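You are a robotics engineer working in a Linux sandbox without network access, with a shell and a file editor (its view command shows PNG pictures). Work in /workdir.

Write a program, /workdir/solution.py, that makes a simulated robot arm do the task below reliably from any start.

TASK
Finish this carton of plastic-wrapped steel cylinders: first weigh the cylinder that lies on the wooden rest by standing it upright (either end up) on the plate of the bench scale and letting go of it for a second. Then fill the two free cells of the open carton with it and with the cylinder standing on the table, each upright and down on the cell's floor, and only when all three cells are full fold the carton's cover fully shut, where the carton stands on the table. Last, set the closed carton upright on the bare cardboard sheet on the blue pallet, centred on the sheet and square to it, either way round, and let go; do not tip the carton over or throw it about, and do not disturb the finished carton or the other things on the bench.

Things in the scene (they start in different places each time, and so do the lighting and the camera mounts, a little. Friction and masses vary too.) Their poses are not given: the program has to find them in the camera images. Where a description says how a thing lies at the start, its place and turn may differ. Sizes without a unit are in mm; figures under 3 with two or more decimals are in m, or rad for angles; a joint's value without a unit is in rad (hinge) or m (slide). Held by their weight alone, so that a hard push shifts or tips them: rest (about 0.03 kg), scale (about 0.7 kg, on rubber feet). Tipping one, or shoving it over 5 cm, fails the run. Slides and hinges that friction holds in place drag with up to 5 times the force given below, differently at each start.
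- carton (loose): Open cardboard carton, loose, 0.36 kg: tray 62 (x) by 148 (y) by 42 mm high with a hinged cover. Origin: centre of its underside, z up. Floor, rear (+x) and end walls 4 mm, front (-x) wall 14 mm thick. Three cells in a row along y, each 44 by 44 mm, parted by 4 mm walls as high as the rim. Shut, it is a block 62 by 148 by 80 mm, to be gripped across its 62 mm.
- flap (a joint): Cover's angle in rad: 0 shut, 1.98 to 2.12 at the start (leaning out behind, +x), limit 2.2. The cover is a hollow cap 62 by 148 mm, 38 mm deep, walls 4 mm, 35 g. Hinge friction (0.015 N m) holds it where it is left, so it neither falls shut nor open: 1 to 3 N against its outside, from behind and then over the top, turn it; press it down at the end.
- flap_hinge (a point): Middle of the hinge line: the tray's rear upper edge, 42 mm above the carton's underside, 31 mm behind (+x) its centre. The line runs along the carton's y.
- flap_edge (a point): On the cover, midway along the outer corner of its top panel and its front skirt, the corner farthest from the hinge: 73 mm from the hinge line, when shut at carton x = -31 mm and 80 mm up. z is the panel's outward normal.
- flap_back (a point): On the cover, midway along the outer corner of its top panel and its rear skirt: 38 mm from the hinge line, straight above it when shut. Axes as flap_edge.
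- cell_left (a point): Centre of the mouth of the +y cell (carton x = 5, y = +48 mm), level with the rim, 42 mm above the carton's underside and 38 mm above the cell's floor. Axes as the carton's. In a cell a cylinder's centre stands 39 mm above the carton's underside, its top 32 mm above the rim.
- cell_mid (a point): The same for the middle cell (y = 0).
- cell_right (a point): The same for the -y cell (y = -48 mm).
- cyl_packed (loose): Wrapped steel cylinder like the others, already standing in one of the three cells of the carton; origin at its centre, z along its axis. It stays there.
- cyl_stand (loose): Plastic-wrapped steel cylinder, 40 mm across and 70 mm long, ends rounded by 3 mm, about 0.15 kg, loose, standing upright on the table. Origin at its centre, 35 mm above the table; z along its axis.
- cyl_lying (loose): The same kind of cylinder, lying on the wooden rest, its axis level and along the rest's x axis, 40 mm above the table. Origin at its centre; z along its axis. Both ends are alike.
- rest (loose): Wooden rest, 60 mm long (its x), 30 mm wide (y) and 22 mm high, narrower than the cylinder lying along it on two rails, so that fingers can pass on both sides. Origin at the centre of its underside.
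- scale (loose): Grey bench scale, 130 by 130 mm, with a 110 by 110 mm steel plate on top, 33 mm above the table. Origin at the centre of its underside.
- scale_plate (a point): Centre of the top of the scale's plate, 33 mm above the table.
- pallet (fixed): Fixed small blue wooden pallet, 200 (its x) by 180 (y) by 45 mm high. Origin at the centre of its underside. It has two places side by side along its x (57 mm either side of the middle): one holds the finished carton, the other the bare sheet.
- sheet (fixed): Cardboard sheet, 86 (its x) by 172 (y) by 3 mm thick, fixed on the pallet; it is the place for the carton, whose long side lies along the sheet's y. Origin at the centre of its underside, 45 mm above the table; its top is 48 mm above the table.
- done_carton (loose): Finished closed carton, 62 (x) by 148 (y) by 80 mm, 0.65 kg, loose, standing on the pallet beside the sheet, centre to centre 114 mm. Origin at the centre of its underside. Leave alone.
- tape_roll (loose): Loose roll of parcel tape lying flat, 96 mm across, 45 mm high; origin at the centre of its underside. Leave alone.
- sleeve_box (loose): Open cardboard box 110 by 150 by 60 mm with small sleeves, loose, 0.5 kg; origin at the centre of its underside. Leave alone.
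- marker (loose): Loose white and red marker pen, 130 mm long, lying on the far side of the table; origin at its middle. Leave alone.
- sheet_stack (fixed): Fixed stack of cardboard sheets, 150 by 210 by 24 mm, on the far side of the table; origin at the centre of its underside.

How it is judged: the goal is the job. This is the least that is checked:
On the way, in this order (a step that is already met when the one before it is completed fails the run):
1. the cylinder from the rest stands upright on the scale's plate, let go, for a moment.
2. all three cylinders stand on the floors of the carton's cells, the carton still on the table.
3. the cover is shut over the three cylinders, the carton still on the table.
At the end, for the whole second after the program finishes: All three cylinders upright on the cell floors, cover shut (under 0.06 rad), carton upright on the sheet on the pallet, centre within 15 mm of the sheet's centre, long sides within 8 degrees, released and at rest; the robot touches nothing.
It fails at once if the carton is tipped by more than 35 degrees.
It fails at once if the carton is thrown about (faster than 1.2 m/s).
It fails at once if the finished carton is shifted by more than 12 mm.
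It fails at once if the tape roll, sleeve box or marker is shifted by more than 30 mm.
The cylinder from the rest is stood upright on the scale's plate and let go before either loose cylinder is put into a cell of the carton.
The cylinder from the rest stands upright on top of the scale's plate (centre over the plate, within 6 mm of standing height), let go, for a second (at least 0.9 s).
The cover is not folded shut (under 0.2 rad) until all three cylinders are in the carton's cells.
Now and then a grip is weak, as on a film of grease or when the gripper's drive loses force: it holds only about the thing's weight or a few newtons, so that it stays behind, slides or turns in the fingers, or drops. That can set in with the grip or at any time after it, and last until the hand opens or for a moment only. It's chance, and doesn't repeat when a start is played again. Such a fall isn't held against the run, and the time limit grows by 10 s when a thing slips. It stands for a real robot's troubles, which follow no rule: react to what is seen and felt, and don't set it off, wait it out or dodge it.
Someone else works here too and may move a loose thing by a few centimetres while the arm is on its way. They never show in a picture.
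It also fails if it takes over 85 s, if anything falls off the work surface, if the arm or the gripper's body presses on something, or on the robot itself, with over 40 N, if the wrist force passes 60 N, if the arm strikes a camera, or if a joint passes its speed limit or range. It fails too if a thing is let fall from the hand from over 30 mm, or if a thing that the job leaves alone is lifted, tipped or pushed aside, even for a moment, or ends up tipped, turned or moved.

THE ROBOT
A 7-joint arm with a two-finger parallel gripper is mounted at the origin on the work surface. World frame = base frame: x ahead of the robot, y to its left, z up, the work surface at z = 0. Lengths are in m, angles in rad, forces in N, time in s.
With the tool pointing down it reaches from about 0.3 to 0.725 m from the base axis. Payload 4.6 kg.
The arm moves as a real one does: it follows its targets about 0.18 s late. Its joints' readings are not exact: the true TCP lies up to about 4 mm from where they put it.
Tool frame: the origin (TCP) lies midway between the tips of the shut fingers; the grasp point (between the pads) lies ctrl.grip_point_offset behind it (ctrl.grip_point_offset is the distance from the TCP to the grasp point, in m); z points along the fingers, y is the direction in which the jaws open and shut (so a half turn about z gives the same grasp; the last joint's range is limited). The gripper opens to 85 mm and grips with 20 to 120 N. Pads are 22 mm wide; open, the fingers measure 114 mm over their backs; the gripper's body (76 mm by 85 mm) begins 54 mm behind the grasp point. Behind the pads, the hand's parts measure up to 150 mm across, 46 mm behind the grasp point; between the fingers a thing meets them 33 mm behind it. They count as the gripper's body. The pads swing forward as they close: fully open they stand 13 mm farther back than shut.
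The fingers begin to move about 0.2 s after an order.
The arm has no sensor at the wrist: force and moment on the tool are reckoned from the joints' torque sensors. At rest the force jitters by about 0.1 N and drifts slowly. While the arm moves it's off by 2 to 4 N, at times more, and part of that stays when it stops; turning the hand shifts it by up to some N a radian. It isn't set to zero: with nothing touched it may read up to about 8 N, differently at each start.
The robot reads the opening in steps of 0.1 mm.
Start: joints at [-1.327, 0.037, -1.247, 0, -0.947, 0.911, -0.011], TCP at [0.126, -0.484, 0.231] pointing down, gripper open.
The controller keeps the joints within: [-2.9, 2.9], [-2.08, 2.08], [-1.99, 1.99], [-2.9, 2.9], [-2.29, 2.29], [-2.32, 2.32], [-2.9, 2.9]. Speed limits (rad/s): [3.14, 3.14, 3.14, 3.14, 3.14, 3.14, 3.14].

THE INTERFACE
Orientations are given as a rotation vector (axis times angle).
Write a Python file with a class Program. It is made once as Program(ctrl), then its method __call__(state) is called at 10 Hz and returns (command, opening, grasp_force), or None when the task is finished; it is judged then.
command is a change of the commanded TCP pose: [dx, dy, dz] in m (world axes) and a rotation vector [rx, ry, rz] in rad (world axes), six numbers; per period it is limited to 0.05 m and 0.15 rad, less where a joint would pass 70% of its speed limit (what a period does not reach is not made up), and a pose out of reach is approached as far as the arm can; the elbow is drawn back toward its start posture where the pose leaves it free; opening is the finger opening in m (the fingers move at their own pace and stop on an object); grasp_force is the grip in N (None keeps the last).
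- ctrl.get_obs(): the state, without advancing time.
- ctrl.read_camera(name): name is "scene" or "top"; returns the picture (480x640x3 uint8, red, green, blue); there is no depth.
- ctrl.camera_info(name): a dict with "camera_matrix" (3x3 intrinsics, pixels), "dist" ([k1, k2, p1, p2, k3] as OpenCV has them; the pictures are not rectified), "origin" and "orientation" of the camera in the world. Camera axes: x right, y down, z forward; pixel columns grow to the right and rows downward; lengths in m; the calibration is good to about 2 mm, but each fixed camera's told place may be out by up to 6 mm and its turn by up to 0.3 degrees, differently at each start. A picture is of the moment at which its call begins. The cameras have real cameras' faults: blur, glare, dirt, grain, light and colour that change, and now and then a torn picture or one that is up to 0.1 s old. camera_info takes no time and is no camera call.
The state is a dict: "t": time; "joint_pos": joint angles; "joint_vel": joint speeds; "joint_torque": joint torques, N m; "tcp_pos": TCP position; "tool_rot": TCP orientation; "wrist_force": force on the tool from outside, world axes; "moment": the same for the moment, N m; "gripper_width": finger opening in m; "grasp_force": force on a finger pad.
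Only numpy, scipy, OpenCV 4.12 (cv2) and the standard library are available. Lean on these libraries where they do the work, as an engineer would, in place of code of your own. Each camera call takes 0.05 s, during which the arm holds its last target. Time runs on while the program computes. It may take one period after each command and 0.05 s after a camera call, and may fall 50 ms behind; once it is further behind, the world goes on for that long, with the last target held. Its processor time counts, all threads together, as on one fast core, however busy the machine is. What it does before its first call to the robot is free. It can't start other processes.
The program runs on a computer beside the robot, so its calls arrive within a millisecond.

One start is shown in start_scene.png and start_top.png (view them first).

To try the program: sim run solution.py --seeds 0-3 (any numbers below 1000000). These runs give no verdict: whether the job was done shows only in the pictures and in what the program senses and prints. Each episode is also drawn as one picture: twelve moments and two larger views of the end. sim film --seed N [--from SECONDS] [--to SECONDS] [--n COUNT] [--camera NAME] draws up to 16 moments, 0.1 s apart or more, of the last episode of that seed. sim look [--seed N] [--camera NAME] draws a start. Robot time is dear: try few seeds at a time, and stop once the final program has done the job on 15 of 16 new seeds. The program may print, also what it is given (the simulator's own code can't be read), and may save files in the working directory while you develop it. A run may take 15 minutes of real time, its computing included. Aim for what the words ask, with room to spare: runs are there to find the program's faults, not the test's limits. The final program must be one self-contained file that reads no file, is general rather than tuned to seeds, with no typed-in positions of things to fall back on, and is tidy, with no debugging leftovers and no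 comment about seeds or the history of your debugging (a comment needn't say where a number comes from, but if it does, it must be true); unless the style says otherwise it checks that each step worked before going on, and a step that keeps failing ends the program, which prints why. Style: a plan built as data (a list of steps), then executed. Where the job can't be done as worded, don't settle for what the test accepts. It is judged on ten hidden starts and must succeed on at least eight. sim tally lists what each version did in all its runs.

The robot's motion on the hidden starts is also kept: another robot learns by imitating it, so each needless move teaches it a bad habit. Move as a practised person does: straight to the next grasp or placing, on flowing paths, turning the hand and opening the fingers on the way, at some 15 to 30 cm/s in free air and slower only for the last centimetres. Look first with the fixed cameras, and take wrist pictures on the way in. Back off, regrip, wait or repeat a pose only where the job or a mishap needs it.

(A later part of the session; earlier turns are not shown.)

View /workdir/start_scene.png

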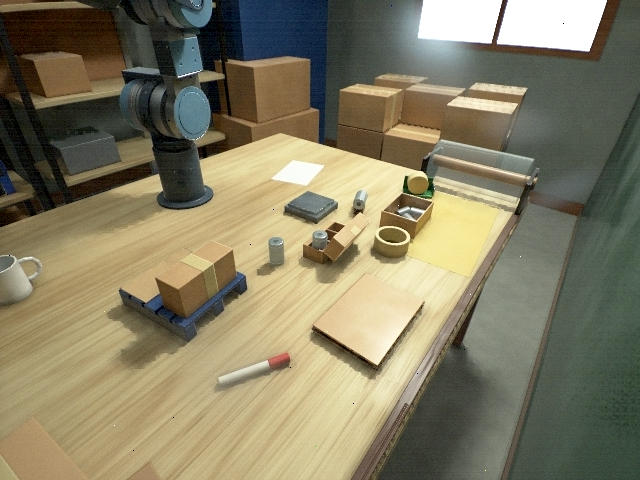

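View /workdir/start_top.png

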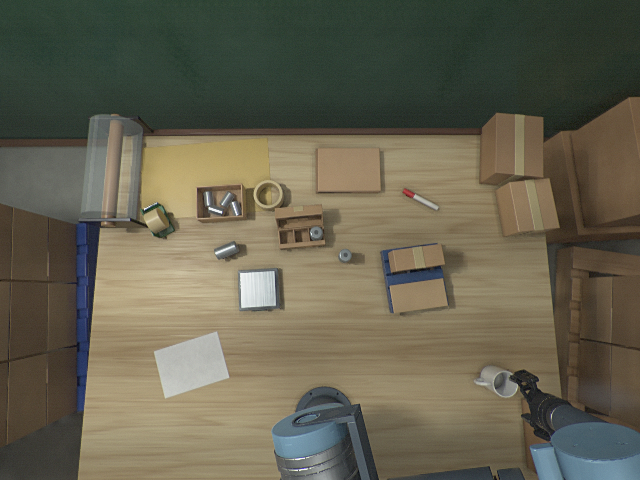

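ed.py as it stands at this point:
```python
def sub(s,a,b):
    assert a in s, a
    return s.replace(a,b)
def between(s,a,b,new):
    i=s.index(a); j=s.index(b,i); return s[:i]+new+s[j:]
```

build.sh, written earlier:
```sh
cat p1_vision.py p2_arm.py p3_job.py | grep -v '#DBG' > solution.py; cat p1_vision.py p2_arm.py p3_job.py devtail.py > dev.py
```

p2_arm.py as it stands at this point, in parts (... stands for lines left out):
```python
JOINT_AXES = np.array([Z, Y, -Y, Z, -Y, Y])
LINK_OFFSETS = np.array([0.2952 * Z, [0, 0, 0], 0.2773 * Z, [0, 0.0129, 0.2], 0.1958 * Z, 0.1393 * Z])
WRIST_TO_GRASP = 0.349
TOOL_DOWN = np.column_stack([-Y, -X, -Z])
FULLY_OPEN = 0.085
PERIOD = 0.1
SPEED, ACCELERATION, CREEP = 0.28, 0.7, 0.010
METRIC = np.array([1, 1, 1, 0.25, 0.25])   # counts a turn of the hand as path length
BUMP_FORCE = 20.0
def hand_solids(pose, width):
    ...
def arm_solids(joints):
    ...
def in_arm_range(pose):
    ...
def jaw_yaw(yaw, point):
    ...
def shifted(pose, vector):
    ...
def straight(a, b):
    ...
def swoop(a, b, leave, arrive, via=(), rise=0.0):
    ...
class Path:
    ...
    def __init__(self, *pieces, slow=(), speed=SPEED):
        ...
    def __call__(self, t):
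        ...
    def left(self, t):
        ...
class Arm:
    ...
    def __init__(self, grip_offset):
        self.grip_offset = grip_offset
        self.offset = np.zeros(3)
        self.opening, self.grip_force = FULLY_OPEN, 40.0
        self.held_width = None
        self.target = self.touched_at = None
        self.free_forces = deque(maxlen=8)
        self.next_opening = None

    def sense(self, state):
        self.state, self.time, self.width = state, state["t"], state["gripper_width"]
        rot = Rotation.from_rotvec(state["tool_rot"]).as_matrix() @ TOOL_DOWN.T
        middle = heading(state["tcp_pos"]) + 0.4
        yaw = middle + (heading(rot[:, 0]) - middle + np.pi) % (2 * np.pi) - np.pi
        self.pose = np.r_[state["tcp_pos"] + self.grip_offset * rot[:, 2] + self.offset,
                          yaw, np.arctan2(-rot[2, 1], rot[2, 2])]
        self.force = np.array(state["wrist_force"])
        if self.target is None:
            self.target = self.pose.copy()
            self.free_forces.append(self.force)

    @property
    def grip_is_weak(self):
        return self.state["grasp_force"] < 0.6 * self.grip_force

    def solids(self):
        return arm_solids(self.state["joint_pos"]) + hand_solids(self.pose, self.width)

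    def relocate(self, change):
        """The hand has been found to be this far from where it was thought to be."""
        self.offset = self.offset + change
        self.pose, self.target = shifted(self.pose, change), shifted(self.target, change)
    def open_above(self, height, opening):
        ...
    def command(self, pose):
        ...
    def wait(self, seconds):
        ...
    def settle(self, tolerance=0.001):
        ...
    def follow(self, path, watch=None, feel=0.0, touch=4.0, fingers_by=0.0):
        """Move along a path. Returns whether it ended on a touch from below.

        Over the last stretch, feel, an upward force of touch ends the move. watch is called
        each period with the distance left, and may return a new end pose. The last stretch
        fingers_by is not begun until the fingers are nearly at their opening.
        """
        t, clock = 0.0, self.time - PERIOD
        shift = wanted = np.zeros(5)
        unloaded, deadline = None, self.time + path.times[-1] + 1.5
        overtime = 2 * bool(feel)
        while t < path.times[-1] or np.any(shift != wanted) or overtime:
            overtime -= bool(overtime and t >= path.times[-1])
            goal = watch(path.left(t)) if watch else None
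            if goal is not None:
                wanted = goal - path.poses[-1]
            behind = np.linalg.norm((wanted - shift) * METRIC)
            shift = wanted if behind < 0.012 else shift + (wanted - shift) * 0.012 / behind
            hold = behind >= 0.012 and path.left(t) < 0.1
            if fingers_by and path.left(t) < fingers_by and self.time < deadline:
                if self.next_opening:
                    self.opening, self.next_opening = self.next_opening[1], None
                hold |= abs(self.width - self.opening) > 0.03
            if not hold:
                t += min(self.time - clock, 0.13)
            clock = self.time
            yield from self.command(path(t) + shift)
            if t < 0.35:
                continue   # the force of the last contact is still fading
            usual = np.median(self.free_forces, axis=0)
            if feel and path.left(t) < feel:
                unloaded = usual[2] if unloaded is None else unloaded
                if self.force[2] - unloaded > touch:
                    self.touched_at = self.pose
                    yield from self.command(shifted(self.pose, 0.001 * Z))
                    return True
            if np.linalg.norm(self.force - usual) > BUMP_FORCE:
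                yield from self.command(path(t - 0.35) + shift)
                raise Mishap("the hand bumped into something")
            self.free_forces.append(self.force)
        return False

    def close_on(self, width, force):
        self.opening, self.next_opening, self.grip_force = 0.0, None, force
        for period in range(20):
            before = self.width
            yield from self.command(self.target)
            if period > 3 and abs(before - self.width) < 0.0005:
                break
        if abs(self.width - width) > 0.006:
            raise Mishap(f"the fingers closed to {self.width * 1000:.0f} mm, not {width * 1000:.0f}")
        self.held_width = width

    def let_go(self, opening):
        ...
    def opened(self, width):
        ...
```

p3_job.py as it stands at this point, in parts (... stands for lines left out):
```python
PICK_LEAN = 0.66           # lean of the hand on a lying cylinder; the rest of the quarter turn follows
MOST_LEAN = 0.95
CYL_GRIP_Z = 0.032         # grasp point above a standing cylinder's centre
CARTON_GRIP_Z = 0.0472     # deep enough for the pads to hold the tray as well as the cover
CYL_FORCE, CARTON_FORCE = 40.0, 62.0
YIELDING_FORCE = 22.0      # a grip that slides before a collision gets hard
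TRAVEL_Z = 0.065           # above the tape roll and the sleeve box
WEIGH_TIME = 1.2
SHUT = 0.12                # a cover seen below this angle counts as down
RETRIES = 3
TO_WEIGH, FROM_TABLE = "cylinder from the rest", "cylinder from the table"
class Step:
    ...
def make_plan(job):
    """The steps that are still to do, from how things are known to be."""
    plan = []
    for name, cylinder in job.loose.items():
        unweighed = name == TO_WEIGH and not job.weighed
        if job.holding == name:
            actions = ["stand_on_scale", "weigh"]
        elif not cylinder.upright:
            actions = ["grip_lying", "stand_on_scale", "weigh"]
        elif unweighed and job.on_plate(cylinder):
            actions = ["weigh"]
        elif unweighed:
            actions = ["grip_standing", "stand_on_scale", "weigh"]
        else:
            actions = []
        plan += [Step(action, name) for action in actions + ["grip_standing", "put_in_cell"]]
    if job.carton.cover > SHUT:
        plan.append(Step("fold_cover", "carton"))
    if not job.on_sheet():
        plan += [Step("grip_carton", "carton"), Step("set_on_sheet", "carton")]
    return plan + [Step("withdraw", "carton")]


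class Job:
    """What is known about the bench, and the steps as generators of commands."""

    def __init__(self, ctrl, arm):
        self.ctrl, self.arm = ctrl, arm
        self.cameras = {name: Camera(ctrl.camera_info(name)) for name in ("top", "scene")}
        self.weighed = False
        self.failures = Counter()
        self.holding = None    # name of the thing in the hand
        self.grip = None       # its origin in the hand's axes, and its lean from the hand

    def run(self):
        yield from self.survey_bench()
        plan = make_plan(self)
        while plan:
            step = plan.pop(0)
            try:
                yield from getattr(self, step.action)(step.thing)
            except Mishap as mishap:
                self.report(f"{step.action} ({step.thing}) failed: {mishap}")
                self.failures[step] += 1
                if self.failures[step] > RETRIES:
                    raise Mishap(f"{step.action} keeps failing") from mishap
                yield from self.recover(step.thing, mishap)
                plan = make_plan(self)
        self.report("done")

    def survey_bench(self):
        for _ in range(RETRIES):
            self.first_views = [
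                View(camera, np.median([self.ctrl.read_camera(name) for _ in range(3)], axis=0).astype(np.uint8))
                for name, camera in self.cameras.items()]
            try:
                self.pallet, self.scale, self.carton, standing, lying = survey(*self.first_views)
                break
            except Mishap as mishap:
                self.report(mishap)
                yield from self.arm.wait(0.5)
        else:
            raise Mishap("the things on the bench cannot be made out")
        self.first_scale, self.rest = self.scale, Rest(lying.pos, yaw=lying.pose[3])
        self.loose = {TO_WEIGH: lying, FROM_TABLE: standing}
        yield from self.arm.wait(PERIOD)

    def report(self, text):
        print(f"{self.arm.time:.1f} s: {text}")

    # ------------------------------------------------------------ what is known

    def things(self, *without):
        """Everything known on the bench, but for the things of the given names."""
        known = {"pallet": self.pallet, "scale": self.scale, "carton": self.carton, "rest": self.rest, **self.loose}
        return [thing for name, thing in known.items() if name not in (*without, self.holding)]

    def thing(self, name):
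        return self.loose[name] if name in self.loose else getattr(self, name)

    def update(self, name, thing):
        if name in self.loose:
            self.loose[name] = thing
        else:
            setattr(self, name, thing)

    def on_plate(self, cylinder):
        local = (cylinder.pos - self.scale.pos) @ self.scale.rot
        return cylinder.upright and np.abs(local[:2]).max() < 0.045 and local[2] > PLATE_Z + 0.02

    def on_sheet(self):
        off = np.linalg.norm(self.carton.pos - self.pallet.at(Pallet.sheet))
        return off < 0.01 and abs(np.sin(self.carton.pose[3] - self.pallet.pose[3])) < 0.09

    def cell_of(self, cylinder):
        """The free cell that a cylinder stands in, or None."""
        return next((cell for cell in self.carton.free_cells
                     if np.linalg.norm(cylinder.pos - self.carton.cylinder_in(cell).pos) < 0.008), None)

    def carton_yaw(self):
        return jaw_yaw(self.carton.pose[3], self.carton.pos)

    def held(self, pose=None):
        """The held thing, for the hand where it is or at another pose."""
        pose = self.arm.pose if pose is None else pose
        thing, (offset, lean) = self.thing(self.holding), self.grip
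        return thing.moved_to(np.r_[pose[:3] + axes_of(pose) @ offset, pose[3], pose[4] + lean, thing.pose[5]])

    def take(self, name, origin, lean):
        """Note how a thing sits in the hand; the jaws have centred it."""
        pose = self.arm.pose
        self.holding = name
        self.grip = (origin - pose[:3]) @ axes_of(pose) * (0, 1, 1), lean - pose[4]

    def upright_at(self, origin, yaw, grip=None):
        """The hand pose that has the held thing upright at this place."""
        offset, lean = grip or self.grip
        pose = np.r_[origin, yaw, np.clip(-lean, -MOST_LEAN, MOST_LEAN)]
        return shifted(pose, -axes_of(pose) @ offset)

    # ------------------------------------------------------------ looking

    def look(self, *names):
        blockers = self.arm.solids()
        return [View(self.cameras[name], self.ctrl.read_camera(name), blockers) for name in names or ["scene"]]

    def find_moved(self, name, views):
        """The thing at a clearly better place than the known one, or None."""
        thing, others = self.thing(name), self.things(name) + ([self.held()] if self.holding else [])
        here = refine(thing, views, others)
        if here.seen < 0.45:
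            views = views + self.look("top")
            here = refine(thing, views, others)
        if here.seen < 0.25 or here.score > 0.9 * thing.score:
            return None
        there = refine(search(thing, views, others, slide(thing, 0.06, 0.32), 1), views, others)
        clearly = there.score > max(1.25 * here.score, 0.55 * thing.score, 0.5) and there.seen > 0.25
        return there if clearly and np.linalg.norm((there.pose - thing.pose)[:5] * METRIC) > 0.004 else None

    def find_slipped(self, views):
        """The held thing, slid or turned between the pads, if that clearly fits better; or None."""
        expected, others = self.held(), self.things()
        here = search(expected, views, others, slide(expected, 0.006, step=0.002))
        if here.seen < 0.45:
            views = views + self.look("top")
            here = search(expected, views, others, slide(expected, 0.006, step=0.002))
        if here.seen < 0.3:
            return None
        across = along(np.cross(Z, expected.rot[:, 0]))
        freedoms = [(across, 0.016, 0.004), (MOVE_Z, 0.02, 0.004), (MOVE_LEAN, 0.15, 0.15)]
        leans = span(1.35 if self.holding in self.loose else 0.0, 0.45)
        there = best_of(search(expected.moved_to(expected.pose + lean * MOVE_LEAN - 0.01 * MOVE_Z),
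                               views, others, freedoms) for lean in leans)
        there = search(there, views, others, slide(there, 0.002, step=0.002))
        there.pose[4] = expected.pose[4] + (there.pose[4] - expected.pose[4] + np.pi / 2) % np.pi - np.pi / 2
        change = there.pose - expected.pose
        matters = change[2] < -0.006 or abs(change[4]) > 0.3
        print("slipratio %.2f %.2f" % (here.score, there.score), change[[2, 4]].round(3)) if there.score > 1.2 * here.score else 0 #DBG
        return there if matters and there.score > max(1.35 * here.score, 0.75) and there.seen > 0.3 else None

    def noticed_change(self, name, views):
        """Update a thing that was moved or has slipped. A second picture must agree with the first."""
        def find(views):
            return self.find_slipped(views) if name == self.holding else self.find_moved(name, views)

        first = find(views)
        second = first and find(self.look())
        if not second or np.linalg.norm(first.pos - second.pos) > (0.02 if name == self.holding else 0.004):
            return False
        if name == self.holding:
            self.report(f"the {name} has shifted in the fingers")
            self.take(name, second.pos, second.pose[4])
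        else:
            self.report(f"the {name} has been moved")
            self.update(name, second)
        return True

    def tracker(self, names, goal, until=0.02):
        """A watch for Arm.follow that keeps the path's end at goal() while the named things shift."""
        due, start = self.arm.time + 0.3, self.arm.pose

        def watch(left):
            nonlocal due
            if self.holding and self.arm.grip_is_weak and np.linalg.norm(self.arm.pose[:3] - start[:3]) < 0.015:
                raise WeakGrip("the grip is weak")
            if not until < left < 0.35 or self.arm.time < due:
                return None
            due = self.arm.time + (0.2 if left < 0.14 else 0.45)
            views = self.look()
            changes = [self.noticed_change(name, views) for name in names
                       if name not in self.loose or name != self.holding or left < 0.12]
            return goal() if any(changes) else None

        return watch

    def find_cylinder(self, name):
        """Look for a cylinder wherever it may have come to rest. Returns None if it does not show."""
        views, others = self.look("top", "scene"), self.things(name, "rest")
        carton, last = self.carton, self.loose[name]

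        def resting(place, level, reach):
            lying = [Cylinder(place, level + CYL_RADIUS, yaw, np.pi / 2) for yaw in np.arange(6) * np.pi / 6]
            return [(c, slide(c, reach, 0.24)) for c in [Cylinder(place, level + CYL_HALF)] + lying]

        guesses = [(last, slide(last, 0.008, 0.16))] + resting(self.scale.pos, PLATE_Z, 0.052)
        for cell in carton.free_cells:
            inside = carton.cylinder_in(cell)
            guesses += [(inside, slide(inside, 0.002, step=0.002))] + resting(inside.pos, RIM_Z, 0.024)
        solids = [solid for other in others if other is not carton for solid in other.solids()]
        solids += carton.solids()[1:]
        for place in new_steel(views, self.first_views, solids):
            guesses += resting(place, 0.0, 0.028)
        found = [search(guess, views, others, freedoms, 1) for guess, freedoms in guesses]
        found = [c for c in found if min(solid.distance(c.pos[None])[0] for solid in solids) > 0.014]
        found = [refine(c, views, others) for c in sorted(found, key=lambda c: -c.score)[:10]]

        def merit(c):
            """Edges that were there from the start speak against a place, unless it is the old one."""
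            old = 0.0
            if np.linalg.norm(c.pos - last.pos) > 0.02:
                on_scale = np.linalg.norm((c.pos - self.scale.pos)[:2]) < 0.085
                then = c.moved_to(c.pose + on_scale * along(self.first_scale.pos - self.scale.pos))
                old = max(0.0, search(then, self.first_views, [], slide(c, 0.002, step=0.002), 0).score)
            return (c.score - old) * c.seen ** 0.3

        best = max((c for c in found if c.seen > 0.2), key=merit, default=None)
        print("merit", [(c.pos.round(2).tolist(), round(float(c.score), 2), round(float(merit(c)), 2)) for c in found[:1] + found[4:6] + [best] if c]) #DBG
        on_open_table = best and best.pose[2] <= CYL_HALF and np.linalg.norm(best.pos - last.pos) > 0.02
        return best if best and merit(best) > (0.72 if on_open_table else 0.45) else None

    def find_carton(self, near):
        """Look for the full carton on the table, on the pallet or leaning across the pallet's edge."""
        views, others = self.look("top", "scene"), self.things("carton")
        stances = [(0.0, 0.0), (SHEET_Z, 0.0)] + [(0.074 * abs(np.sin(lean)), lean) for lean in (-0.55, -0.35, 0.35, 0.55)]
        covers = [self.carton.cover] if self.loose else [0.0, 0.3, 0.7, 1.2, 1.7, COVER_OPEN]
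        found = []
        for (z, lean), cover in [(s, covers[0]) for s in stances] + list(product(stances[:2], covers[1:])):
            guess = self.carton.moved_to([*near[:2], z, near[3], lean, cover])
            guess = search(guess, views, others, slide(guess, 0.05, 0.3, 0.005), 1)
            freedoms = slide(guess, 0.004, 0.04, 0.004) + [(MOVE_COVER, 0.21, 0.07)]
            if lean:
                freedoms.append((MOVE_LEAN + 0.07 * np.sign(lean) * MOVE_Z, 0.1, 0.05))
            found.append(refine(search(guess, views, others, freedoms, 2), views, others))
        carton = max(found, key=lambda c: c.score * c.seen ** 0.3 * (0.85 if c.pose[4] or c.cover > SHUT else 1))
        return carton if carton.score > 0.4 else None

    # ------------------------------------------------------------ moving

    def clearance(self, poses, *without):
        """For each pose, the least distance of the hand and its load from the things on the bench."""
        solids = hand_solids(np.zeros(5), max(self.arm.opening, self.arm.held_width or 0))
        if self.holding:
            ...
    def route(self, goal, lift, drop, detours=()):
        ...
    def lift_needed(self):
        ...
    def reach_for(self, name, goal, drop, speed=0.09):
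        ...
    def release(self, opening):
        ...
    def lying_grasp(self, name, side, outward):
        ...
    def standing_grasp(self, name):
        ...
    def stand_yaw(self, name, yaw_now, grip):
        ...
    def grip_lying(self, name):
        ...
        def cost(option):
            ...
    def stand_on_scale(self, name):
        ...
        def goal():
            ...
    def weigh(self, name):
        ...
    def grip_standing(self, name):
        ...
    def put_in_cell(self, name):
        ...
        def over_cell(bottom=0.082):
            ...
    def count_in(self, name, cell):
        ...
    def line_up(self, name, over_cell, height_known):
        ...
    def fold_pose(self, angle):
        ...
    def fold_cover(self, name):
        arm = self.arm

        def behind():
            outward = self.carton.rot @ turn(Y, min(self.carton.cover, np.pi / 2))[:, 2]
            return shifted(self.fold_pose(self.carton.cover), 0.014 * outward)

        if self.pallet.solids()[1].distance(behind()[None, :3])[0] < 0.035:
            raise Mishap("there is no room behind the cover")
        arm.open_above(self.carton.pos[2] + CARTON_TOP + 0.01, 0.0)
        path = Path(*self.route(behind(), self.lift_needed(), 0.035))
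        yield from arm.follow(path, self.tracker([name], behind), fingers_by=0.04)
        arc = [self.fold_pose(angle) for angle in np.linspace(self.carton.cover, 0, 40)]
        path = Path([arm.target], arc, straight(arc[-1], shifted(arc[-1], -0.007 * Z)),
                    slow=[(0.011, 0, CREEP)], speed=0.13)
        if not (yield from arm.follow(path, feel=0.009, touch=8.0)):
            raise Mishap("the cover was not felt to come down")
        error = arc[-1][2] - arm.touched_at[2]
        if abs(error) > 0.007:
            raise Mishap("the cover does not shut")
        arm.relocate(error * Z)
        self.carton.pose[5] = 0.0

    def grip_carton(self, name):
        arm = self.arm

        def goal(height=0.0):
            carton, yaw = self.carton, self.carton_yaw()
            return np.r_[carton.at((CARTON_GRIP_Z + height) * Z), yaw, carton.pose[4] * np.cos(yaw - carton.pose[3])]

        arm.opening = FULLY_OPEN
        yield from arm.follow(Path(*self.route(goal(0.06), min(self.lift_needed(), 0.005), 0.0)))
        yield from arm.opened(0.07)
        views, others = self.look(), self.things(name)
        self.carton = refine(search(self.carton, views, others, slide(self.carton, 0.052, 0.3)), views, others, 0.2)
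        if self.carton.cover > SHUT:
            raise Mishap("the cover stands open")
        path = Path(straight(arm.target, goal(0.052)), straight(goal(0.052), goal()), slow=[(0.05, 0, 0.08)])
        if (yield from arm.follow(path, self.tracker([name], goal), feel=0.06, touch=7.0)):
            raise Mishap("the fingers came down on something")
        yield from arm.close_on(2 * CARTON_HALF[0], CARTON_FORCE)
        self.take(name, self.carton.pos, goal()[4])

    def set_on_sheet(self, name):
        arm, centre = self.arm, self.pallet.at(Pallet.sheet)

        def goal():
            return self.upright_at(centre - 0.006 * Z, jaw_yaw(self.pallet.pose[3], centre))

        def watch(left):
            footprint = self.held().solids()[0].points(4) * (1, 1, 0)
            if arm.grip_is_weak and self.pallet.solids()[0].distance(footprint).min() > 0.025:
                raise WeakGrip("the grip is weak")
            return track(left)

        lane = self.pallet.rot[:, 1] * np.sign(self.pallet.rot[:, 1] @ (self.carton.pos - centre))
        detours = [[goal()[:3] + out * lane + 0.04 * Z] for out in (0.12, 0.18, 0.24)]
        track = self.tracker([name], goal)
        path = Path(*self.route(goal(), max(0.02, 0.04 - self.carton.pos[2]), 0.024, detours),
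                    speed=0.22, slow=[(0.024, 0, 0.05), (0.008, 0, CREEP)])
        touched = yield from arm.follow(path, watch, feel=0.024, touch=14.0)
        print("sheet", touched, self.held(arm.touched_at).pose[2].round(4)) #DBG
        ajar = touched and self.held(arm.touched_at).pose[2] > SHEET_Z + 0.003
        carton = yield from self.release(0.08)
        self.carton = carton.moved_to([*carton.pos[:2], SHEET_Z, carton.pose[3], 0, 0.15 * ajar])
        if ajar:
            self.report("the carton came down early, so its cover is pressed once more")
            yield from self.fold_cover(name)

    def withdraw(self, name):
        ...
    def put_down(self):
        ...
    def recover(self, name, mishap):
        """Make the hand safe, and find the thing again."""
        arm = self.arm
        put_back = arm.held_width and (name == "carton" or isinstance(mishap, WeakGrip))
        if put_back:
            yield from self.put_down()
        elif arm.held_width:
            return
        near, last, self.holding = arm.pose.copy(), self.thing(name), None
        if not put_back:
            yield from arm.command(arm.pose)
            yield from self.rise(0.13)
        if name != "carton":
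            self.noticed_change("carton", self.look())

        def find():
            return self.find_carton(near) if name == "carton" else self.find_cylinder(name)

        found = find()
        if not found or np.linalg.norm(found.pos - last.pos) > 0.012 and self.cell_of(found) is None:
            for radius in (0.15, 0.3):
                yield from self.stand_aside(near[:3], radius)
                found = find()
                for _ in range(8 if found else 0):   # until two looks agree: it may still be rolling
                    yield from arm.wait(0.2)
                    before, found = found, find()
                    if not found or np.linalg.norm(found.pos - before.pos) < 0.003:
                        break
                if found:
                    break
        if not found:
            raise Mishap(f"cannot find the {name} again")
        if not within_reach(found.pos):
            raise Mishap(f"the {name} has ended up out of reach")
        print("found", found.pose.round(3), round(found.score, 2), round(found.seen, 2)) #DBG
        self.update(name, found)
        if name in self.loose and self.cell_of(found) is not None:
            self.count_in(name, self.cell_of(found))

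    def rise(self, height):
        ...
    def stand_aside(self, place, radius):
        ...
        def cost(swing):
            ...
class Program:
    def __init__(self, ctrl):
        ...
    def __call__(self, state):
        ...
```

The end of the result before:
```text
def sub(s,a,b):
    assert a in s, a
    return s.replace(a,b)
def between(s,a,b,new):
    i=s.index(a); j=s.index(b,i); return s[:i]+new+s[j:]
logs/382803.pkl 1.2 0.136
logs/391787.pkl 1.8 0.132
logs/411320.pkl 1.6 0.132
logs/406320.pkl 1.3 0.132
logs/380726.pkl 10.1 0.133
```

```bash
cd /workdir && cat > /tmp/e.py <<'E'
import sys; sys.path.insert(0,'/workdir')
from ed import *
s=open('p2_arm.py').read()
s=sub(s,"self.target = self.touched_at = None","self.target = self.touched_at = self.firm_at = None")
s=sub(s,"""            self.free_forces.append(self.force)

    @property
    def grip_is_weak(self):
        return self.state["grasp_force"] < 0.6 * self.grip_force
""","""            self.free_forces.append(self.force)
        if self.firm_at is None or not self.grip_is_weak:
            self.firm_at = self.pose

    @property
    def grip_is_weak(self):
        return self.state["grasp_force"] < 0.6 * self.grip_force

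    @property
    def extra_force(self):
        \"\"\"The force on the hand beyond what was usual of late.\"\"\"
        return self.force - np.median(self.free_forces, axis=0)
""")
s=sub(s,"""            usual = np.median(self.free_forces, axis=0)
            if feel and path.left(t) < feel:
                unloaded = usual[2] if unloaded is None else unloaded
""","""            if feel and path.left(t) < feel:
                if unloaded is None:
                    unloaded = self.force[2] - self.extra_force[2]
""")
s=sub(s,"np.linalg.norm(self.force - usual) > BUMP_FORCE","np.linalg.norm(self.extra_force) > BUMP_FORCE")
open('p2_arm.py','w').write(s)

s=open('p3_job.py').read()
s=between(s,"    def find_carton(self, near):","    # ------------------------------------------------------------ moving",'''    def could_rest(self, carton):
        """Whether a carton at this pose neither cuts into the pallet nor hovers beside it."""
        tray = carton.solids()[0]
        core = Solid(tray.centre, tray.rot, tray.half - 0.008).points(8)
        gap = min(solid.distance(core).min() for solid in self.pallet.solids())
        return gap > 0 and (carton.pose[2] == 0 or gap < 0.02)

    def find_carton(self, near):
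        """Look for the carton on the table, on the pallet or leaning across the pallet's edge.

        near lists the hand poses at which it may have been lost. Returns None if it does not show.
        """
        views, others = self.look("top", "scene"), self.things("carton")

        def merit(carton):
            return carton.score * carton.seen ** 0.3 * (0.85 if carton.pose[4] or carton.cover > SHUT else 1)

        stances = [(0.0, 0.0), (SHEET_Z, 0.0)]
        stances += [(CARTON_HALF[1] * abs(np.sin(lean)), lean) for lean in (-0.55, -0.35, 0.35, 0.55)]
        covers = [self.carton.cover] if self.loose else [0.0, 0.3, 0.7, 1.2, 1.7, COVER_OPEN]
        states = list(product(stances, covers[:1])) + list(product(stances[:2], covers[1:]))
        found = []
        for pose, ((z, lean), cover) in product(near, states):
            if z and self.pallet.solids()[0].distance(pose[None, :3] * (1, 1, 0))[0] > 0.13:
                continue
            guess = self.carton.moved_to([*pose[:2], z, pose[3], lean, cover])
            guess = search(guess, views, others, slide(guess, 0.05, 0.3, 0.005), 1)
            freedoms = slide(guess, 0.004, 0.04, 0.004) + [(MOVE_COVER, 0.21, 0.07)]
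            if lean:
                freedoms.append((MOVE_LEAN + 0.07 * np.sign(lean) * MOVE_Z, 0.1, 0.05))
            if self.could_rest(guess):
                found.append(refine(search(guess, views, others, freedoms, 2), views, others))
        carton = max(found, key=merit, default=None)
        print("cartons", [(c.pose.round(2).tolist(), round(float(c.score), 2)) for c in sorted(found, key=merit)[-4:]]) #DBG
        return carton if carton and carton.score > 0.55 else None

''')
s=between(s,"        def watch(left):\n            footprint","        carton = yield from self.release(0.08)",'''        def at_pallet():
            return self.pallet.solids()[0].distance(self.held().solids()[0].points(4) * (1, 1, 0)).min() < 0.025

        def watch(left):
            unloaded = left > 0.024 and at_pallet() and arm.extra_force[2] > 5.0 and arm.pose[2] > goal()[2] + 0.03
            if arm.grip_is_weak or unloaded:
                raise WeakGrip("the grip is weak")
            return track(left)

        lane = self.pallet.rot[:, 1] * np.sign(self.pallet.rot[:, 1] @ (self.carton.pos - centre))
        detours = [[goal()[:3] + out * lane + 0.04 * Z] for out in (0.12, 0.18, 0.24)]
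        track = self.tracker([name], goal)
        path = Path(*self.route(goal(), max(0.02, 0.04 - self.carton.pos[2]), 0.024, detours),
                    speed=0.22, slow=[(0.024, 0, 0.05), (0.008, 0, CREEP)])
        try:
            touched = yield from arm.follow(path, watch, feel=0.024, touch=14.0)
        except WeakGrip:
            if not at_pallet() or arm.pose[2] < goal()[2]:
                raise
            self.report("the grip is weak at the pallet's edge, so the carton is eased onto the sheet")
            arm.grip_force, depth = YIELDING_FORCE, arm.pose[2] - goal()[2]
            above = shifted(goal(), depth * Z)
            arm.target = yield from arm.hold_height()
            path = Path(straight(arm.target, above), straight(above, goal()), speed=0.15, slow=[(depth, 0, 0.015)])
            touched = yield from arm.follow(path, feel=depth, touch=14.0)
        print("sheet", touched, self.held(arm.touched_at).pose[2].round(4)) #DBG
        ajar = touched and self.held(arm.touched_at).pose[2] > SHEET_Z + 0.003
''')
s=sub(s,"""            arm.target = yield from arm.hold_height()
            path = Path(straight(arm.target, above), straight""","""            level = shifted(arm.target, (above[2] - arm.target[2]) * Z)
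            path = Path(straight(level, above), straight""")
s=sub(s,"""        near, last, self.holding = arm.pose.copy(), self.thing(name), None
        if not put_back:
""","""        near, last = [arm.pose], self.thing(name)
        if self.holding or put_back:
            stretch = np.linalg.norm((arm.pose - firm_at)[:2])
            near = np.linspace(arm.pose, firm_at, 1 + min(3, round(stretch / 0.07)))
        self.holding = None
        if not put_back:
""")
s=sub(s,"""        arm = self.arm
        put_back =""","""        arm, firm_at = self.arm, self.arm.firm_at
        put_back =""")
s=sub(s,"self.stand_aside(near[:3], radius)","self.stand_aside(np.mean(near, axis=0)[:3], radius)")
open('p3_job.py','w').write(s)
E
python /tmp/e.py && sh build.sh && (cat dev.py inj.py; echo "FAULTS=[('set_on_sheet',1,1.75,2,.07)]") > f2.py && sim run f2.py --seeds 15,18 2>&1 | cut -c1-420
```

```text
seed 15: ran (59.02 s, 3.37 s of it while the program computed)
  peaks (forces smoothed over 0.04 s; joint_speed as a share of its limit): {'wrist_N': 25.25, 'joint_speed': 0.47}
  printed:
    key 380726
    hover [0.7 0.6 5.8] 0.93
    bottom 43.3 [-0.5 -1.5  0.5]
    16.7 s: the cylinder from the rest caught on the rim
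    hover [-0.4 -0.3  2.1] 1.05
    bottom 6.7 [-1.1 -0.4  0. ]
    hover [1.2 1.1 0.6] 0.85
    bottom 6.6 [0.3 2.4 0.2]
    INJECT set_on_sheet 33.8
    34.0 s: the grip is weak at the pallet's edge, so the carton is eased onto the sheet
    sheet True 0.0709
    36.4 s: the carton came down early, so its cover is pressed once more
    36.7 s: the carton has been moved
    39.9 s: set_on_sheet (carton) failed: the cover was not felt to come down
    cartons [([0.54, -0.43, 0.05, 0.03, 0.0, 2.26], 0.52), ([0.61, -0.43, 0.05, 0.03, 0.0, 0.21], 0.52), ([0.59, -0.42, 0.05, 0.03, 0.0, 0.14], 0.65), ([0.59, -0.43, 0.05, 0.03, 0.0, 0.68], 0.7)]
    found [ 0.59  -0.426  0.048  0.032  0.     0.682] 0.7 0.97
    44.5 s: fold_cover (carton) failed: the cover was not felt to come down
    cartons [([0.57, -0.43, 0.05, 0.05, 0.0, 1.22], 0.49), ([0.61, -0.43, 0.05, 0.04, 0.0, 0.23], 0.53), ([0.59, -0.42, 0.05, 0.03, 0.0, 0.16], 0.63), ([0.59, -0.42, 0.05, 0.03, 0.0, 0.68], 0.67)]
    found [ 0.59  -0.423  0.048  0.03   0.     0.682] 0.67 0.99
    48.9 s: fold_cover (carton) failed: the cover was not felt to come down
    cartons [([0.57, -0.43, 0.05, 0.05, 0.0, 1.22], 0.5), ([0.54, -0.43, 0.05, 0.03, 0.0, 2.26], 0.53), ([0.61, -0.43, 0.05, 0.03, 0.0, 0.21], 0.53), ([0.59, -0.42, 0.05, 0.03, 0.0, 0.16], 0.63)]
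    found [ 0.589 -0.423  0.048  0.03   0.     0.158] 0.63 0.98
    53.0 s: fold_cover (carton) failed: the cover was not felt to come down
    cartons [([0.61, -0.43, 0.05, 0.03, 0.0, 0.21], 0.52), ([0.54, -0.43, 0.05, 0.03, 0.0, 2.26], 0.53), ([0.59, -0.42, 0.05, 0.03, 0.0, 0.14], 0.65), ([0.59, -0.43, 0.05, 0.03, 0.0, 0.68], 0.7)]
    found [ 0.59  -0.426  0.048  0.034  0.     0.682] 0.7 0.97
    57.7 s: fold_cover (carton) failed: the cover was not felt to come down
    Giving up: fold_cover keeps failing
    1.5:grip_lying 7.2:stand_on_scale 11.9:weigh 13.3:rel[ 1.7 -4.6  0. ] 13.3:grip_standing 14.0:rel[ 3.8 -1.3  0. ] 14.0:put_in_cell 15.8:rel[-0.6  2.1  0. ] 17.4:rel[-2.8  2.6  0. ] 19.3:grip_standing 22.2:rel[-2.6  0.9  0. ] 22.2:put_in_cell 24.1:rel[0.9 1.4 0. ] 26.1:fold_cover 29.6:rel[0.  0.  0.5] 29.6:grip_carton 32.0:set_on_sheet 36.4:fold_cover 39.9:recover 40.5:fold_cover 44.5:recover 45.2:fold_cover 48.9:
seed 18: ran (48.39 s, 1.44 s of it while the program computed)
  peaks (forces smoothed over 0.04 s; joint_speed as a share of its limit): {'wrist_N': 20.9, 'joint_speed': 0.37}; upsets: ['scale was moved 35 mm at 4.7 s']
  printed:
    key 393793
    7.4 s: the scale has been moved
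    hover [-2.1 -1.5 -0.3] 1.17
    bottom 6.6 [ 0.  -0.6 -0.4]
    hover [ 0.5  0.4 -1.5] 0.93
    bottom 6.7 [-0.4  0.2  0.1]
    INJECT set_on_sheet 30.8
    31.2 s: the grip is weak at the pallet's edge, so the carton is eased onto the sheet
    sheet True 0.0882
    32.0 s: the carton came down early, so its cover is pressed once more
    32.5 s: the carton has been moved
    35.8 s: set_on_sheet (carton) failed: the cover was not felt to come down
    cartons [([0.38, -0.18, 0.05, -0.06, 0.0, 2.03], 0.54), ([0.39, -0.16, 0.05, -0.03, 0.0, 0.18], 0.62), ([0.39, -0.16, 0.05, -0.02, 0.0, -0.26], 0.58), ([0.39, -0.16, 0.05, -0.03, 0.0, 0.91], 0.7)]
    found [ 0.394 -0.156  0.048 -0.027  0.     0.91 ] 0.7 0.98
    40.5 s: fold_cover (carton) failed: the cover was not felt to come down
    cartons [([0.43, -0.18, 0.05, 0.02, 0.0, 1.96], 0.58), ([0.39, -0.16, 0.05, -0.03, 0.0, 0.91], 0.67), ([0.39, -0.15, 0.05, -0.02, 0.0, -0.26], 0.58), ([0.39, -0.16, 0.05, -0.03, 0.0, 0.04], 0.59)]
    found [ 0.394 -0.155  0.048 -0.029  0.     0.037] 0.59 1.0
    sheet True 0.0481
    final [ 0.5 -0.7  0. ] 0.009 0.032 0.94 0.84
    47.0 s: done
    1.0:grip_lying 6.3:stand_on_scale 10.5:weigh 11.9:rel[ 3.5 -0.4  0. ] 11.9:grip_standing 12.7:rel[3.4 0.8 0. ] 12.7:put_in_cell 14.7:rel[-2.  -1.7  0. ] 16.6:grip_standing 19.4:rel[-2.7 -0.7  0. ] 19.4:put_in_cell 21.2:rel[ 1.1 -0.4  0. ] 23.2:fold_cover 26.6:rel[0.  0.  0.2] 26.6:grip_carton 29.1:set_on_sheet 32.0:fold_cover 35.8:recover 36.4:fold_cover 40.5:recover 41.3:grip_carton 44.4:set_on_sheet 46.3:withdr
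seed 15 drawn, picture: /workdir/pics/film_106_15.png
seed 18 drawn, picture: /workdir/pics/film_106_18.png
2 run
```

```bash
cd /workdir && python show.py 380726 s 33.4 40 | cut -c1-130 | awk 'NR<32'; python show.py 393793 s 30.6 33 | cut -c1-130;  sim film --seed 15 --from 33.6 --to 40 --n 12
```

View /workdir/pics/film_106_15.png

```text
33.46 set_on_sh [ 507.6 -177.2  126.7  -10.9    0.1] [  8.3 -57.1   3.3] [-0.1  1.4 -6.6] [-3.  -0.6] 61.2 69
33.56 set_on_sh [ 510.  -194.8  128.1   -9.5    0. ] [  8.9 -60.3   3. ] [-0.1  1.1 -7. ] [-1.5  0.2] 61.2 69
33.66 set_on_sh [ 513.5 -216.2  129.7   -7.8    0. ] [  8.5 -59.6   2.3] [-0.5  0.8 -7.1] [-1.8 -0.6] 61.2 69
33.76 set_on_sh [ 516.8 -238.1  131.    -6.2    0. ] [  8.3 -58.6   1.5] [-0.1  1.3 -7.3] [-1.3 -0.6] 61.2 70
33.86 set_on_sh [ 519.9 -259.4  132.1   -4.7    0. ] [  8.3 -58.4   0.6] [ 0.4  0.  -6.6] [-2.2 -0.3] 61.2 70
34.01 set_on_sh [ 523.9 -287.2  133.2   -2.8    0.1] [  4.8 -34.1   0. ] [-0.7  1.5  0.5] [-2.1 -0.8] 67.0 0
34.11 set_on_sh [ 526.5 -303.3  134.    -1.8    0.1] [  3.7 -28.3  -0.8] [ 0.3 -0.6  1.2] [-2.4 -0.7] 70.0 0
34.21 set_on_sh [ 527.9 -314.6  134.2   -1.2    0.1] [  4.4 -31.6  -1. ] [-0.   1.2  1.2] [-3.4 -1.1] 70.0 0
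34.31 set_on_sh [ 529.1 -324.3  134.    -0.7    0. ] [  5.4 -36.6  -0.8] [ 1.   8.3 -1.6] [13.4 -2.6] 61.5 24
34.41 set_on_sh [ 530.7 -336.   133.7   -0.2   -0. ] [  6.  -39.6  -0.5] [-1.2  8.1  1.7] [11.6  1.4] 61.3 24
34.51 set_on_sh [ 532.9 -349.7  133.8    0.2    0. ] [  5.9 -40.5  -0.5] [-1.4  6.9  1.3] [12.3 -0.7] 61.3 24
34.61 set_on_sh [ 535.2 -364.1  133.8    0.7    0. ] [  5.1 -35.8  -0.6] [ 0.4  6.6 -0.5] [11.1  0.3] 61.3 24
34.71 set_on_sh [ 537.2 -378.2  133.8    1.1    0. ] [  3.4 -24.2  -1.3] [-0.5  3.6  0.2] [ 6.3 -0.9] 61.3 24
34.81 set_on_sh [ 538.8 -390.   133.6    1.5    0. ] [  1.8 -12.5  -2.6] [-1.2  3.9 -0.8] [ 8.1 -0.8] 61.3 24
34.91 set_on_sh [ 539.8 -397.1  133.1    1.7    0.1] [ 0.9 -5.3 -3.5] [-1.   3.5 -1.1] [ 7.5 -0.1] 61.3 24
35.01 set_on_sh [ 540.2 -400.3  132.1    1.8    0.1] [ 0.4 -2.2 -4. ] [-1.   4.3  0.6] [ 4.2 -1.9] 61.3 24
35.11 set_on_sh [ 540.4 -401.6  130.9    1.8    0.1] [ 0.2 -0.9 -4.3] [-1.2  1.8  2. ] [1.7 0.6] 61.3 24
35.21 set_on_sh [ 540.6 -402.4  130.     1.8    0.1] [ 0.1 -0.1 -5. ] [-2.6  0.5  3.2] [-0.1  2. ] 61.3 24
35.31 set_on_sh [ 540.9 -403.   129.1    1.8    0.1] [-0.3  0.5 -5.6] [-2.9 -2.6  6.4] [-3.7  1.9] 61.3 25
35.41 set_on_sh [ 541.2 -403.4  127.6    1.8    0.2] [-0.5  0.9 -5.5] [-1.2 -2.2  6.6] [-5.8 -2.8] 61.3 25
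35.51 set_on_sh [ 541.1 -403.4  125.8    1.8    0.2] [-0.5  0.9 -5.2] [ 0.2 -2.7  7.7] [-6.6 -2.9] 61.3 25
35.61 set_on_sh [ 541.1 -403.3  124.2    1.8    0.2] [-0.4  0.8 -5.1] [ 0.1 -3.7  7. ] [-6.  -1.2] 61.3 25
35.71 set_on_sh [ 541.1 -403.4  122.7    1.8    0.2] [-0.4  0.9 -5.2] [ 0.1 -4.2  8.6] [-6.6 -1.5] 61.3 25
35.81 set_on_sh [ 541.1 -403.4  121.3    1.8    0.2] [-0.5  0.9 -5.2] [-0.  -5.   8.4] [-7.2 -1.4] 61.3 25
35.91 set_on_sh [ 541.2 -403.5  119.8    1.8    0.2] [-0.5  1.  -5.3] [-0.9 -4.7  8.8] [-7.9 -2.7] 61.3 25
36.01 set_on_sh [ 541.3 -403.6  118.6    1.8    0.2] [0. 0. 1.] [-1.8 -4.4 17.8] [-7.8  2.1] 61.3 27
36.11 set_on_sh [ 541.2 -403.8  118.3    1.8    0.2] [0.  0.2 1.3] [-2.5 -1.5 20.2] [-2.6  6.2] 61.3 27
36.21 set_on_sh [ 541.3 -403.8  118.4    1.8    0.2] [-0.1  0.2  1.2] [-1.8  2.7 11.7] [ 3.7 -0.6] 61.3 26
36.31 set_on_sh [ 541.3 -403.8  118.6    1.8    0.2] [-0.   0.2  0.9] [-0.   2.6  6. ] [ 3.9 -5.4] 61.3 26
36.41 fold_cove [ 541.  -404.1  118.7    1.8    0.2] [0.2 0.5 4.4] [-1.2  0.   2. ] [-2.3 -2.9] 74.0 0
36.51 fold_cove [ 541.1 -404.2  119.4    1.8    0.2] [ 0.2  0.6 14.2] [-0.6 -0.1  1.1] [-1.6 -1.9] 80.0 0
30.74 set_on_sh [451.2 -79.2 129.9   6.6   0. ] [ -9.4 -57.8   4.4] [-0.   1.3 -8.7] [-0.5  1.3] 61.2 70
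30.84 set_on_sh [447.6 -97.  131.    5.7   0. ] [ -5.6 -61.6   5.3] [-0.3  0.3 -8.9] [0.7 0.9] 61.2 70
30.94 set_on_sh [ 443.9 -118.7  132.9    4.6    0. ] [ -1.1 -61.7   3.2] [-0.5  0.2 -8.9] [-0.9  2. ] 61.2 70
31.04 set_on_sh [ 442.6 -141.2  134.8    3.7    0. ] [  0.7 -56.5  -3. ] [-0.8 -0.4 -7.2] [ 0.1 -0.3] 61.2 70
31.19 set_on_sh [ 443.2 -170.   136.4    2.7    0.1] [  0.3 -31.3   0. ] [0.1 0.6 0.6] [ 0.2 -0.6] 70.0 0
31.29 set_on_sh [ 443.  -184.7  135.2    2.3    0.1] [  0.7 -23.8   1.2] [0.6 1.4 0.8] [ 2.8 -3.2] 70.0 1
31.39 set_on_sh [ 443.2 -194.6  135.9    2.1    0.1] [  0.5 -15.2  -1. ] [-1.4  2.8  0.9] [3.1 0.3] 61.2 23
31.49 set_on_sh [ 443.2 -202.   136.     2.     0. ] [ 0.5 -7.8 -2.6] [-1.1  2.3  1.4] [ 5.2 -0.8] 61.1 24
31.59 set_on_sh [ 443.6 -206.4  135.8    1.9    0.1] [0. 0. 1.] [-0.7  5.9 11. ] [11.5 -1.7] 61.1 24
31.69 set_on_sh [ 443.9 -208.1  135.7    1.9    0.1] [-0.3  1.7  1.1] [-2.   6.2 13.5] [12.7 -0.2] 61.1 25
31.79 set_on_sh [ 443.9 -208.   135.9    1.9    0.1] [-0.3  1.6  0.9] [-2.1  1.8  3.2] [3.6 0.1] 61.1 24
31.89 set_on_sh [ 443.9 -207.8  136.2    1.9    0.1] [-0.3  1.4  0.6] [-0.8 -0.6 -3.4] [-1.7 -0.7] 61.1 24
31.99 fold_cove [ 443.6 -207.4  136.6    1.9    0.1] [-0.   1.   3.8] [-1.6 -0.1 -0. ] [0.  0.2] 73.7 0
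32.09 fold_cove [ 443.6 -207.   137.1    1.9    0.1] [ 0.1  0.6 13.8] [-0.7 -0.8 -0.3] [-0.2  0.2] 80.0 0
32.19 fold_cove [ 443.5 -206.8  139.5    1.9    0.1] [ 0.   0.3 28.8] [ 0.4 -0.7 -1.8] [-1.4  1.6] 80.0 0
32.29 fold_cove [ 443.5 -206.7  146.5    1.9    0.1] [-0.8 -0.3 41.6] [-0.9 -0.7 -1.9] [-1.5  1.8] 80.0 0
32.49 fold_cove [ 443.8 -206.9  166.     1.9    0.1] [-9.2  8.4 22.2] [-1.  -1.5 -1.8] [-1.4  1.5] 67.5 0
32.69 fold_cove [ 442.7 -206.5  183.9    1.9    0.1] [-16.3  16.6   4.2] [ 0.2 -0.9 -1.2] [-2.1  1.7] 37.4 0
32.79 fold_cove [ 438.1 -202.5  187.3    1.6    0.1] [-19.7  21.2   0.8] [ 0.6 -1.6 -1.4] [-1.9  1.9] 21.8 0
32.94 fold_cove [ 429.2 -193.4  188.4    1.1    0.1] [-19.   20.6  -0.3] [ 1.2 -1.5 -0.3] [-0.6  0.3] 0.5 0
picture: /workdir/pics/part_8_15.png
```

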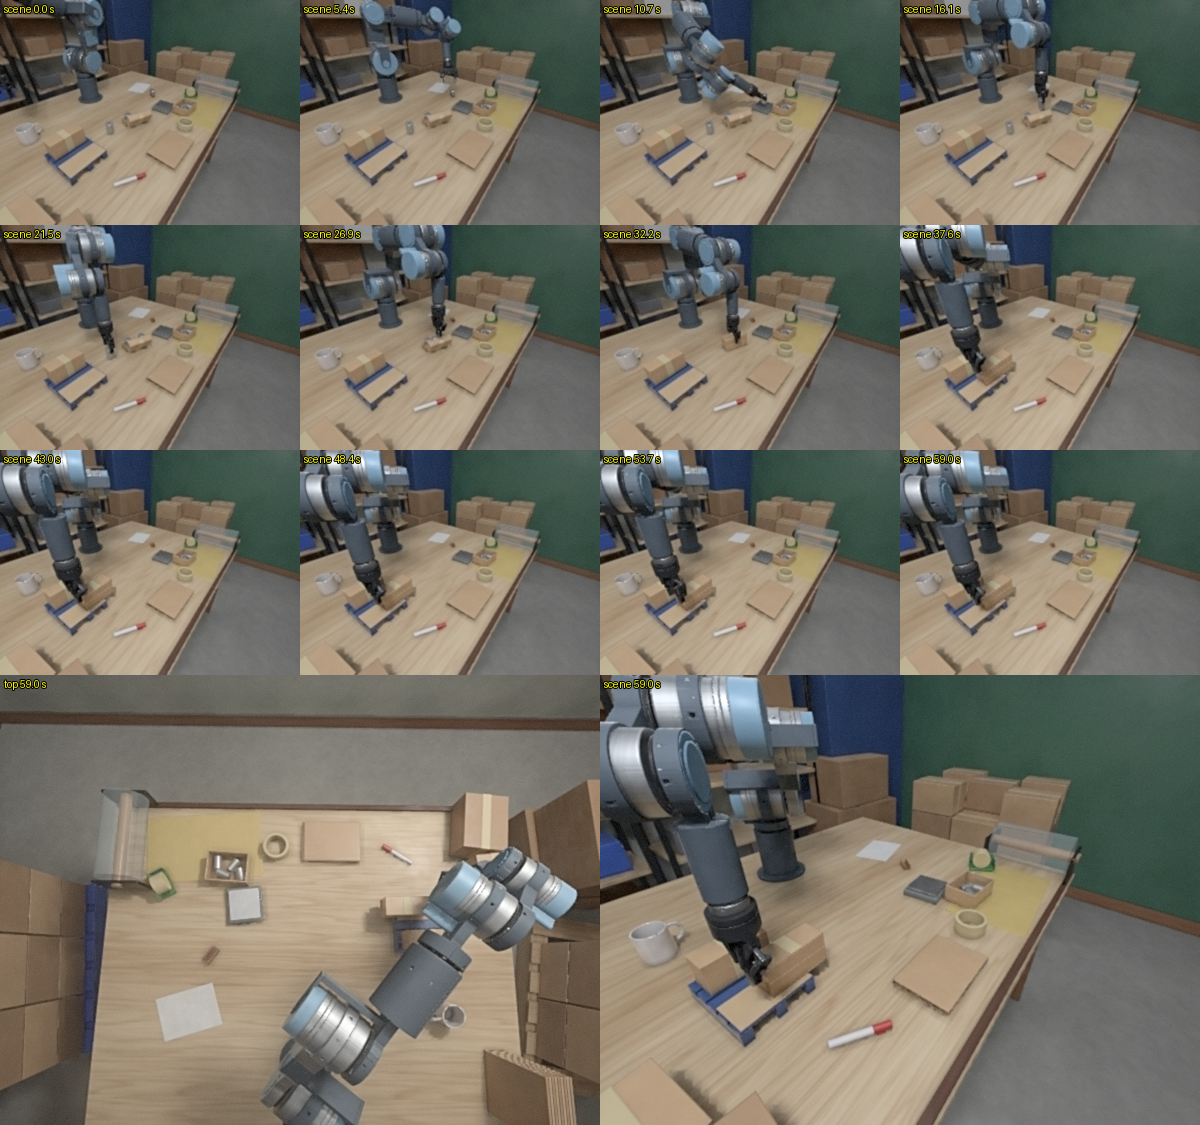

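```bash
cd /workdir && cat > /tmp/e.py <<'E'
import sys; sys.path.insert(0,'/workdir')
from ed import *
s=open('p2_arm.py').read()
s=sub(s,"self.target = self.touched_at = self.firm_at = None","self.target = self.touched_at = self.weak_at = None")
s=sub(s,"""        if self.firm_at is None or not self.grip_is_weak:
            self.firm_at = self.pose
""","""        if self.held_width and self.grip_is_weak and self.weak_at is None:
            self.weak_at = self.pose
""")
s=sub(s,"        self.held_width = width\n","        self.held_width, self.weak_at = width, None\n")
open('p2_arm.py','w').write(s)

s=open('p3_job.py').read()
s=between(s,"        ajar = touched and","        carton = yield from self.release(0.08)","""        early = self.held(arm.touched_at).pose[2] - SHEET_Z if touched else 0.0
        if early > 0.012:
            yield from arm.let_go(0.08)
            raise Mishap("it has slid down in the fingers")
        ajar = early > 0.003
""")
s=between(s,"        arm, firm_at = self.arm","        if not put_back:","""        arm, carried = self.arm, self.holding
        put_back = arm.held_width and (name == "carton" or isinstance(mishap, WeakGrip))
        if put_back:
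            yield from self.put_down()
        elif arm.held_width:
            return
        last, self.holding = self.thing(name), None
        near = [arm.pose if carried else last.pose[:5]]
        if carried and arm.weak_at is not None:
            stretch = np.linalg.norm((arm.pose - arm.weak_at)[:2])
            near = np.linspace(arm.pose, arm.weak_at, 1 + min(3, round(stretch / 0.07)))
""")
s=sub(s,"""        if not found or np.linalg.norm(found.pos - last.pos) > 0.012 and self.cell_of(found) is None:
""","""        as_before = found and np.linalg.norm(found.pos - last.pos) < 0.012
        if not (as_before or found and self.cell_of(found) is not None):
""")
s=sub(s,"carton.score > 0.55 else None","carton.score > 0.7 else None")
open('p3_job.py','w').write(s)
E
python /tmp/e.py && sh build.sh && (cat dev.py inj.py; echo "FAULTS=[('set_on_sheet',1,1.75,2,.07)]") > f2.py && sim run f2.py --seeds 15,18 2>&1 | cut -c1-320
```

```text
seed 15: ran (49.11 s, 3.96 s of it while the program computed)
  peaks (forces smoothed over 0.04 s; joint_speed as a share of its limit): {'wrist_N': 39.32, 'joint_speed': 0.47}
  printed:
    key 380726
    hover [-2.1 -1.7 -0.9] 1.19
    bottom 37.7 [-1.2 -1.2  0.5]
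    16.2 s: the cylinder from the rest caught on the rim
    hover [ 0.1  0.1 -3.6] 1.11
    bottom 6.7 [ 0.8 -0.5 -0. ]
    hover [ 1.   0.9 -3. ] 0.9
    bottom 6.9 [1.3 0.3 0.1]
    INJECT set_on_sheet 33.2
    33.6 s: the grip is weak at the pallet's edge, so the carton is eased onto the sheet
    sheet True 0.0657
    36.2 s: set_on_sheet (carton) failed: it has slid down in the fingers
    cartons [([0.59, -0.42, 0.05, 0.03, 0.0, 0.12], 0.65), ([0.59, -0.43, 0.05, 0.04, 0.0, 0.7], 0.71), ([0.54, -0.33, 0.05, 0.04, 0.0, 0.05], 0.8), ([0.54, -0.33, 0.05, 0.04, 0.0, 0.04], 0.83)]
    cartons [([0.54, -0.34, 0.05, 0.05, 0.0, 0.04], 0.67), ([0.54, -0.34, 0.05, 0.03, 0.0, -0.02], 0.7), ([0.54, -0.33, 0.05, 0.05, 0.0, 0.05], 0.81), ([0.54, -0.33, 0.05, 0.04, 0.0, 0.02], 0.87)]
    cartons [([0.54, -0.34, 0.05, 0.05, 0.0, 0.04], 0.66), ([0.54, -0.34, 0.05, 0.03, 0.0, -0.02], 0.71), ([0.54, -0.33, 0.05, 0.04, 0.0, 0.05], 0.81), ([0.54, -0.33, 0.05, 0.04, 0.0, 0.02], 0.87)]
    found [ 0.536 -0.332  0.048  0.045  0.     0.018] 0.87 1.0
    sheet True 0.0483
    final [-2.3 -0.6  0. ] 0.0 0.023 0.79 0.95
    47.7 s: done
    1.0:grip_lying 6.8:stand_on_scale 11.2:weigh 12.6:rel[-2.1  3.9  0. ] 12.6:grip_standing 13.4:rel[ 1.6 -0.6  0. ] 13.4:put_in_cell 15.2:rel[-1.8 -2.2  0. ] 16.9:rel[ 4.3 -5.   0. ] 18.9:grip_standing 21.8:rel[-4.2  1.6  0. ] 21.8:put_in_cell 23.6:rel[ 2.3 -0.4  0. ] 25.5:fold_cover 29.1:rel[0.  0.  0.5] 29.1:grip_c
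seed 18: ran (44.32 s, 3.42 s of it while the program computed)
  peaks (forces smoothed over 0.04 s; joint_speed as a share of its limit): {'wrist_N': 21.51, 'joint_speed': 0.37}; upsets: ['scale was moved 35 mm at 4.6 s']
  printed:
    key 393793
    7.3 s: the scale has been moved
    hover [-1.7 -1.2  1.1] 1.15
    bottom 6.6 [ 0.  -0.6 -0.4]
    hover [ 0.4  0.3 -1.5] 0.88
    bottom 6.7 [-0.4  0.2  0.1]
    INJECT set_on_sheet 30.8
    31.2 s: the grip is weak at the pallet's edge, so the carton is eased onto the sheet
    sheet True 0.0882
    32.0 s: set_on_sheet (carton) failed: it has slid down in the fingers
    cartons [([0.45, -0.18, 0.05, -0.05, 0.0, 1.49], 0.82), ([0.44, -0.18, 0.05, 0.02, 0.0, 0.11], 0.7), ([0.44, -0.18, 0.05, -0.05, 0.0, 0.02], 0.84), ([0.44, -0.18, 0.05, -0.04, 0.0, 0.02], 0.85)]
    cartons [([0.45, -0.18, 0.05, -0.05, 0.0, 1.49], 0.7), ([0.45, -0.18, 0.05, -0.05, 0.0, 1.49], 0.71), ([0.44, -0.18, 0.05, -0.05, 0.0, 0.02], 0.79), ([0.44, -0.18, 0.05, -0.05, 0.0, 0.02], 0.79)]
    cartons [([0.45, -0.18, 0.05, -0.06, 0.0, 1.49], 0.71), ([0.45, -0.18, 0.05, -0.06, 0.0, 1.49], 0.71), ([0.44, -0.18, 0.05, -0.05, 0.0, 0.02], 0.79), ([0.44, -0.18, 0.05, -0.05, 0.0, 0.02], 0.79)]
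    found [ 0.444 -0.183  0.048 -0.045  0.     0.018] 0.79 1.0
    sheet True 0.0481
    final [ 0.5 -0.3  0. ] 0.007 0.025 0.92 0.84
    42.9 s: done
    0.9:grip_lying 6.2:stand_on_scale 10.5:weigh 11.9:rel[ 3.9 -1.1  0. ] 11.9:grip_standing 12.7:rel[3.4 0.8 0. ] 12.7:put_in_cell 14.7:rel[-2.2 -0.6  0. ] 16.6:grip_standing 19.4:rel[-2.7 -0.7  0. ] 19.4:put_in_cell 21.2:rel[ 1.  -0.5  0. ] 23.2:fold_cover 26.6:rel[0.  0.  0.2] 26.6:grip_carton 29.1:set_on_sheet 32.0
seed 15 drawn, picture: /workdir/pics/film_108_15.png
seed 18 drawn, picture: /workdir/pics/film_108_18.png
2 run
```

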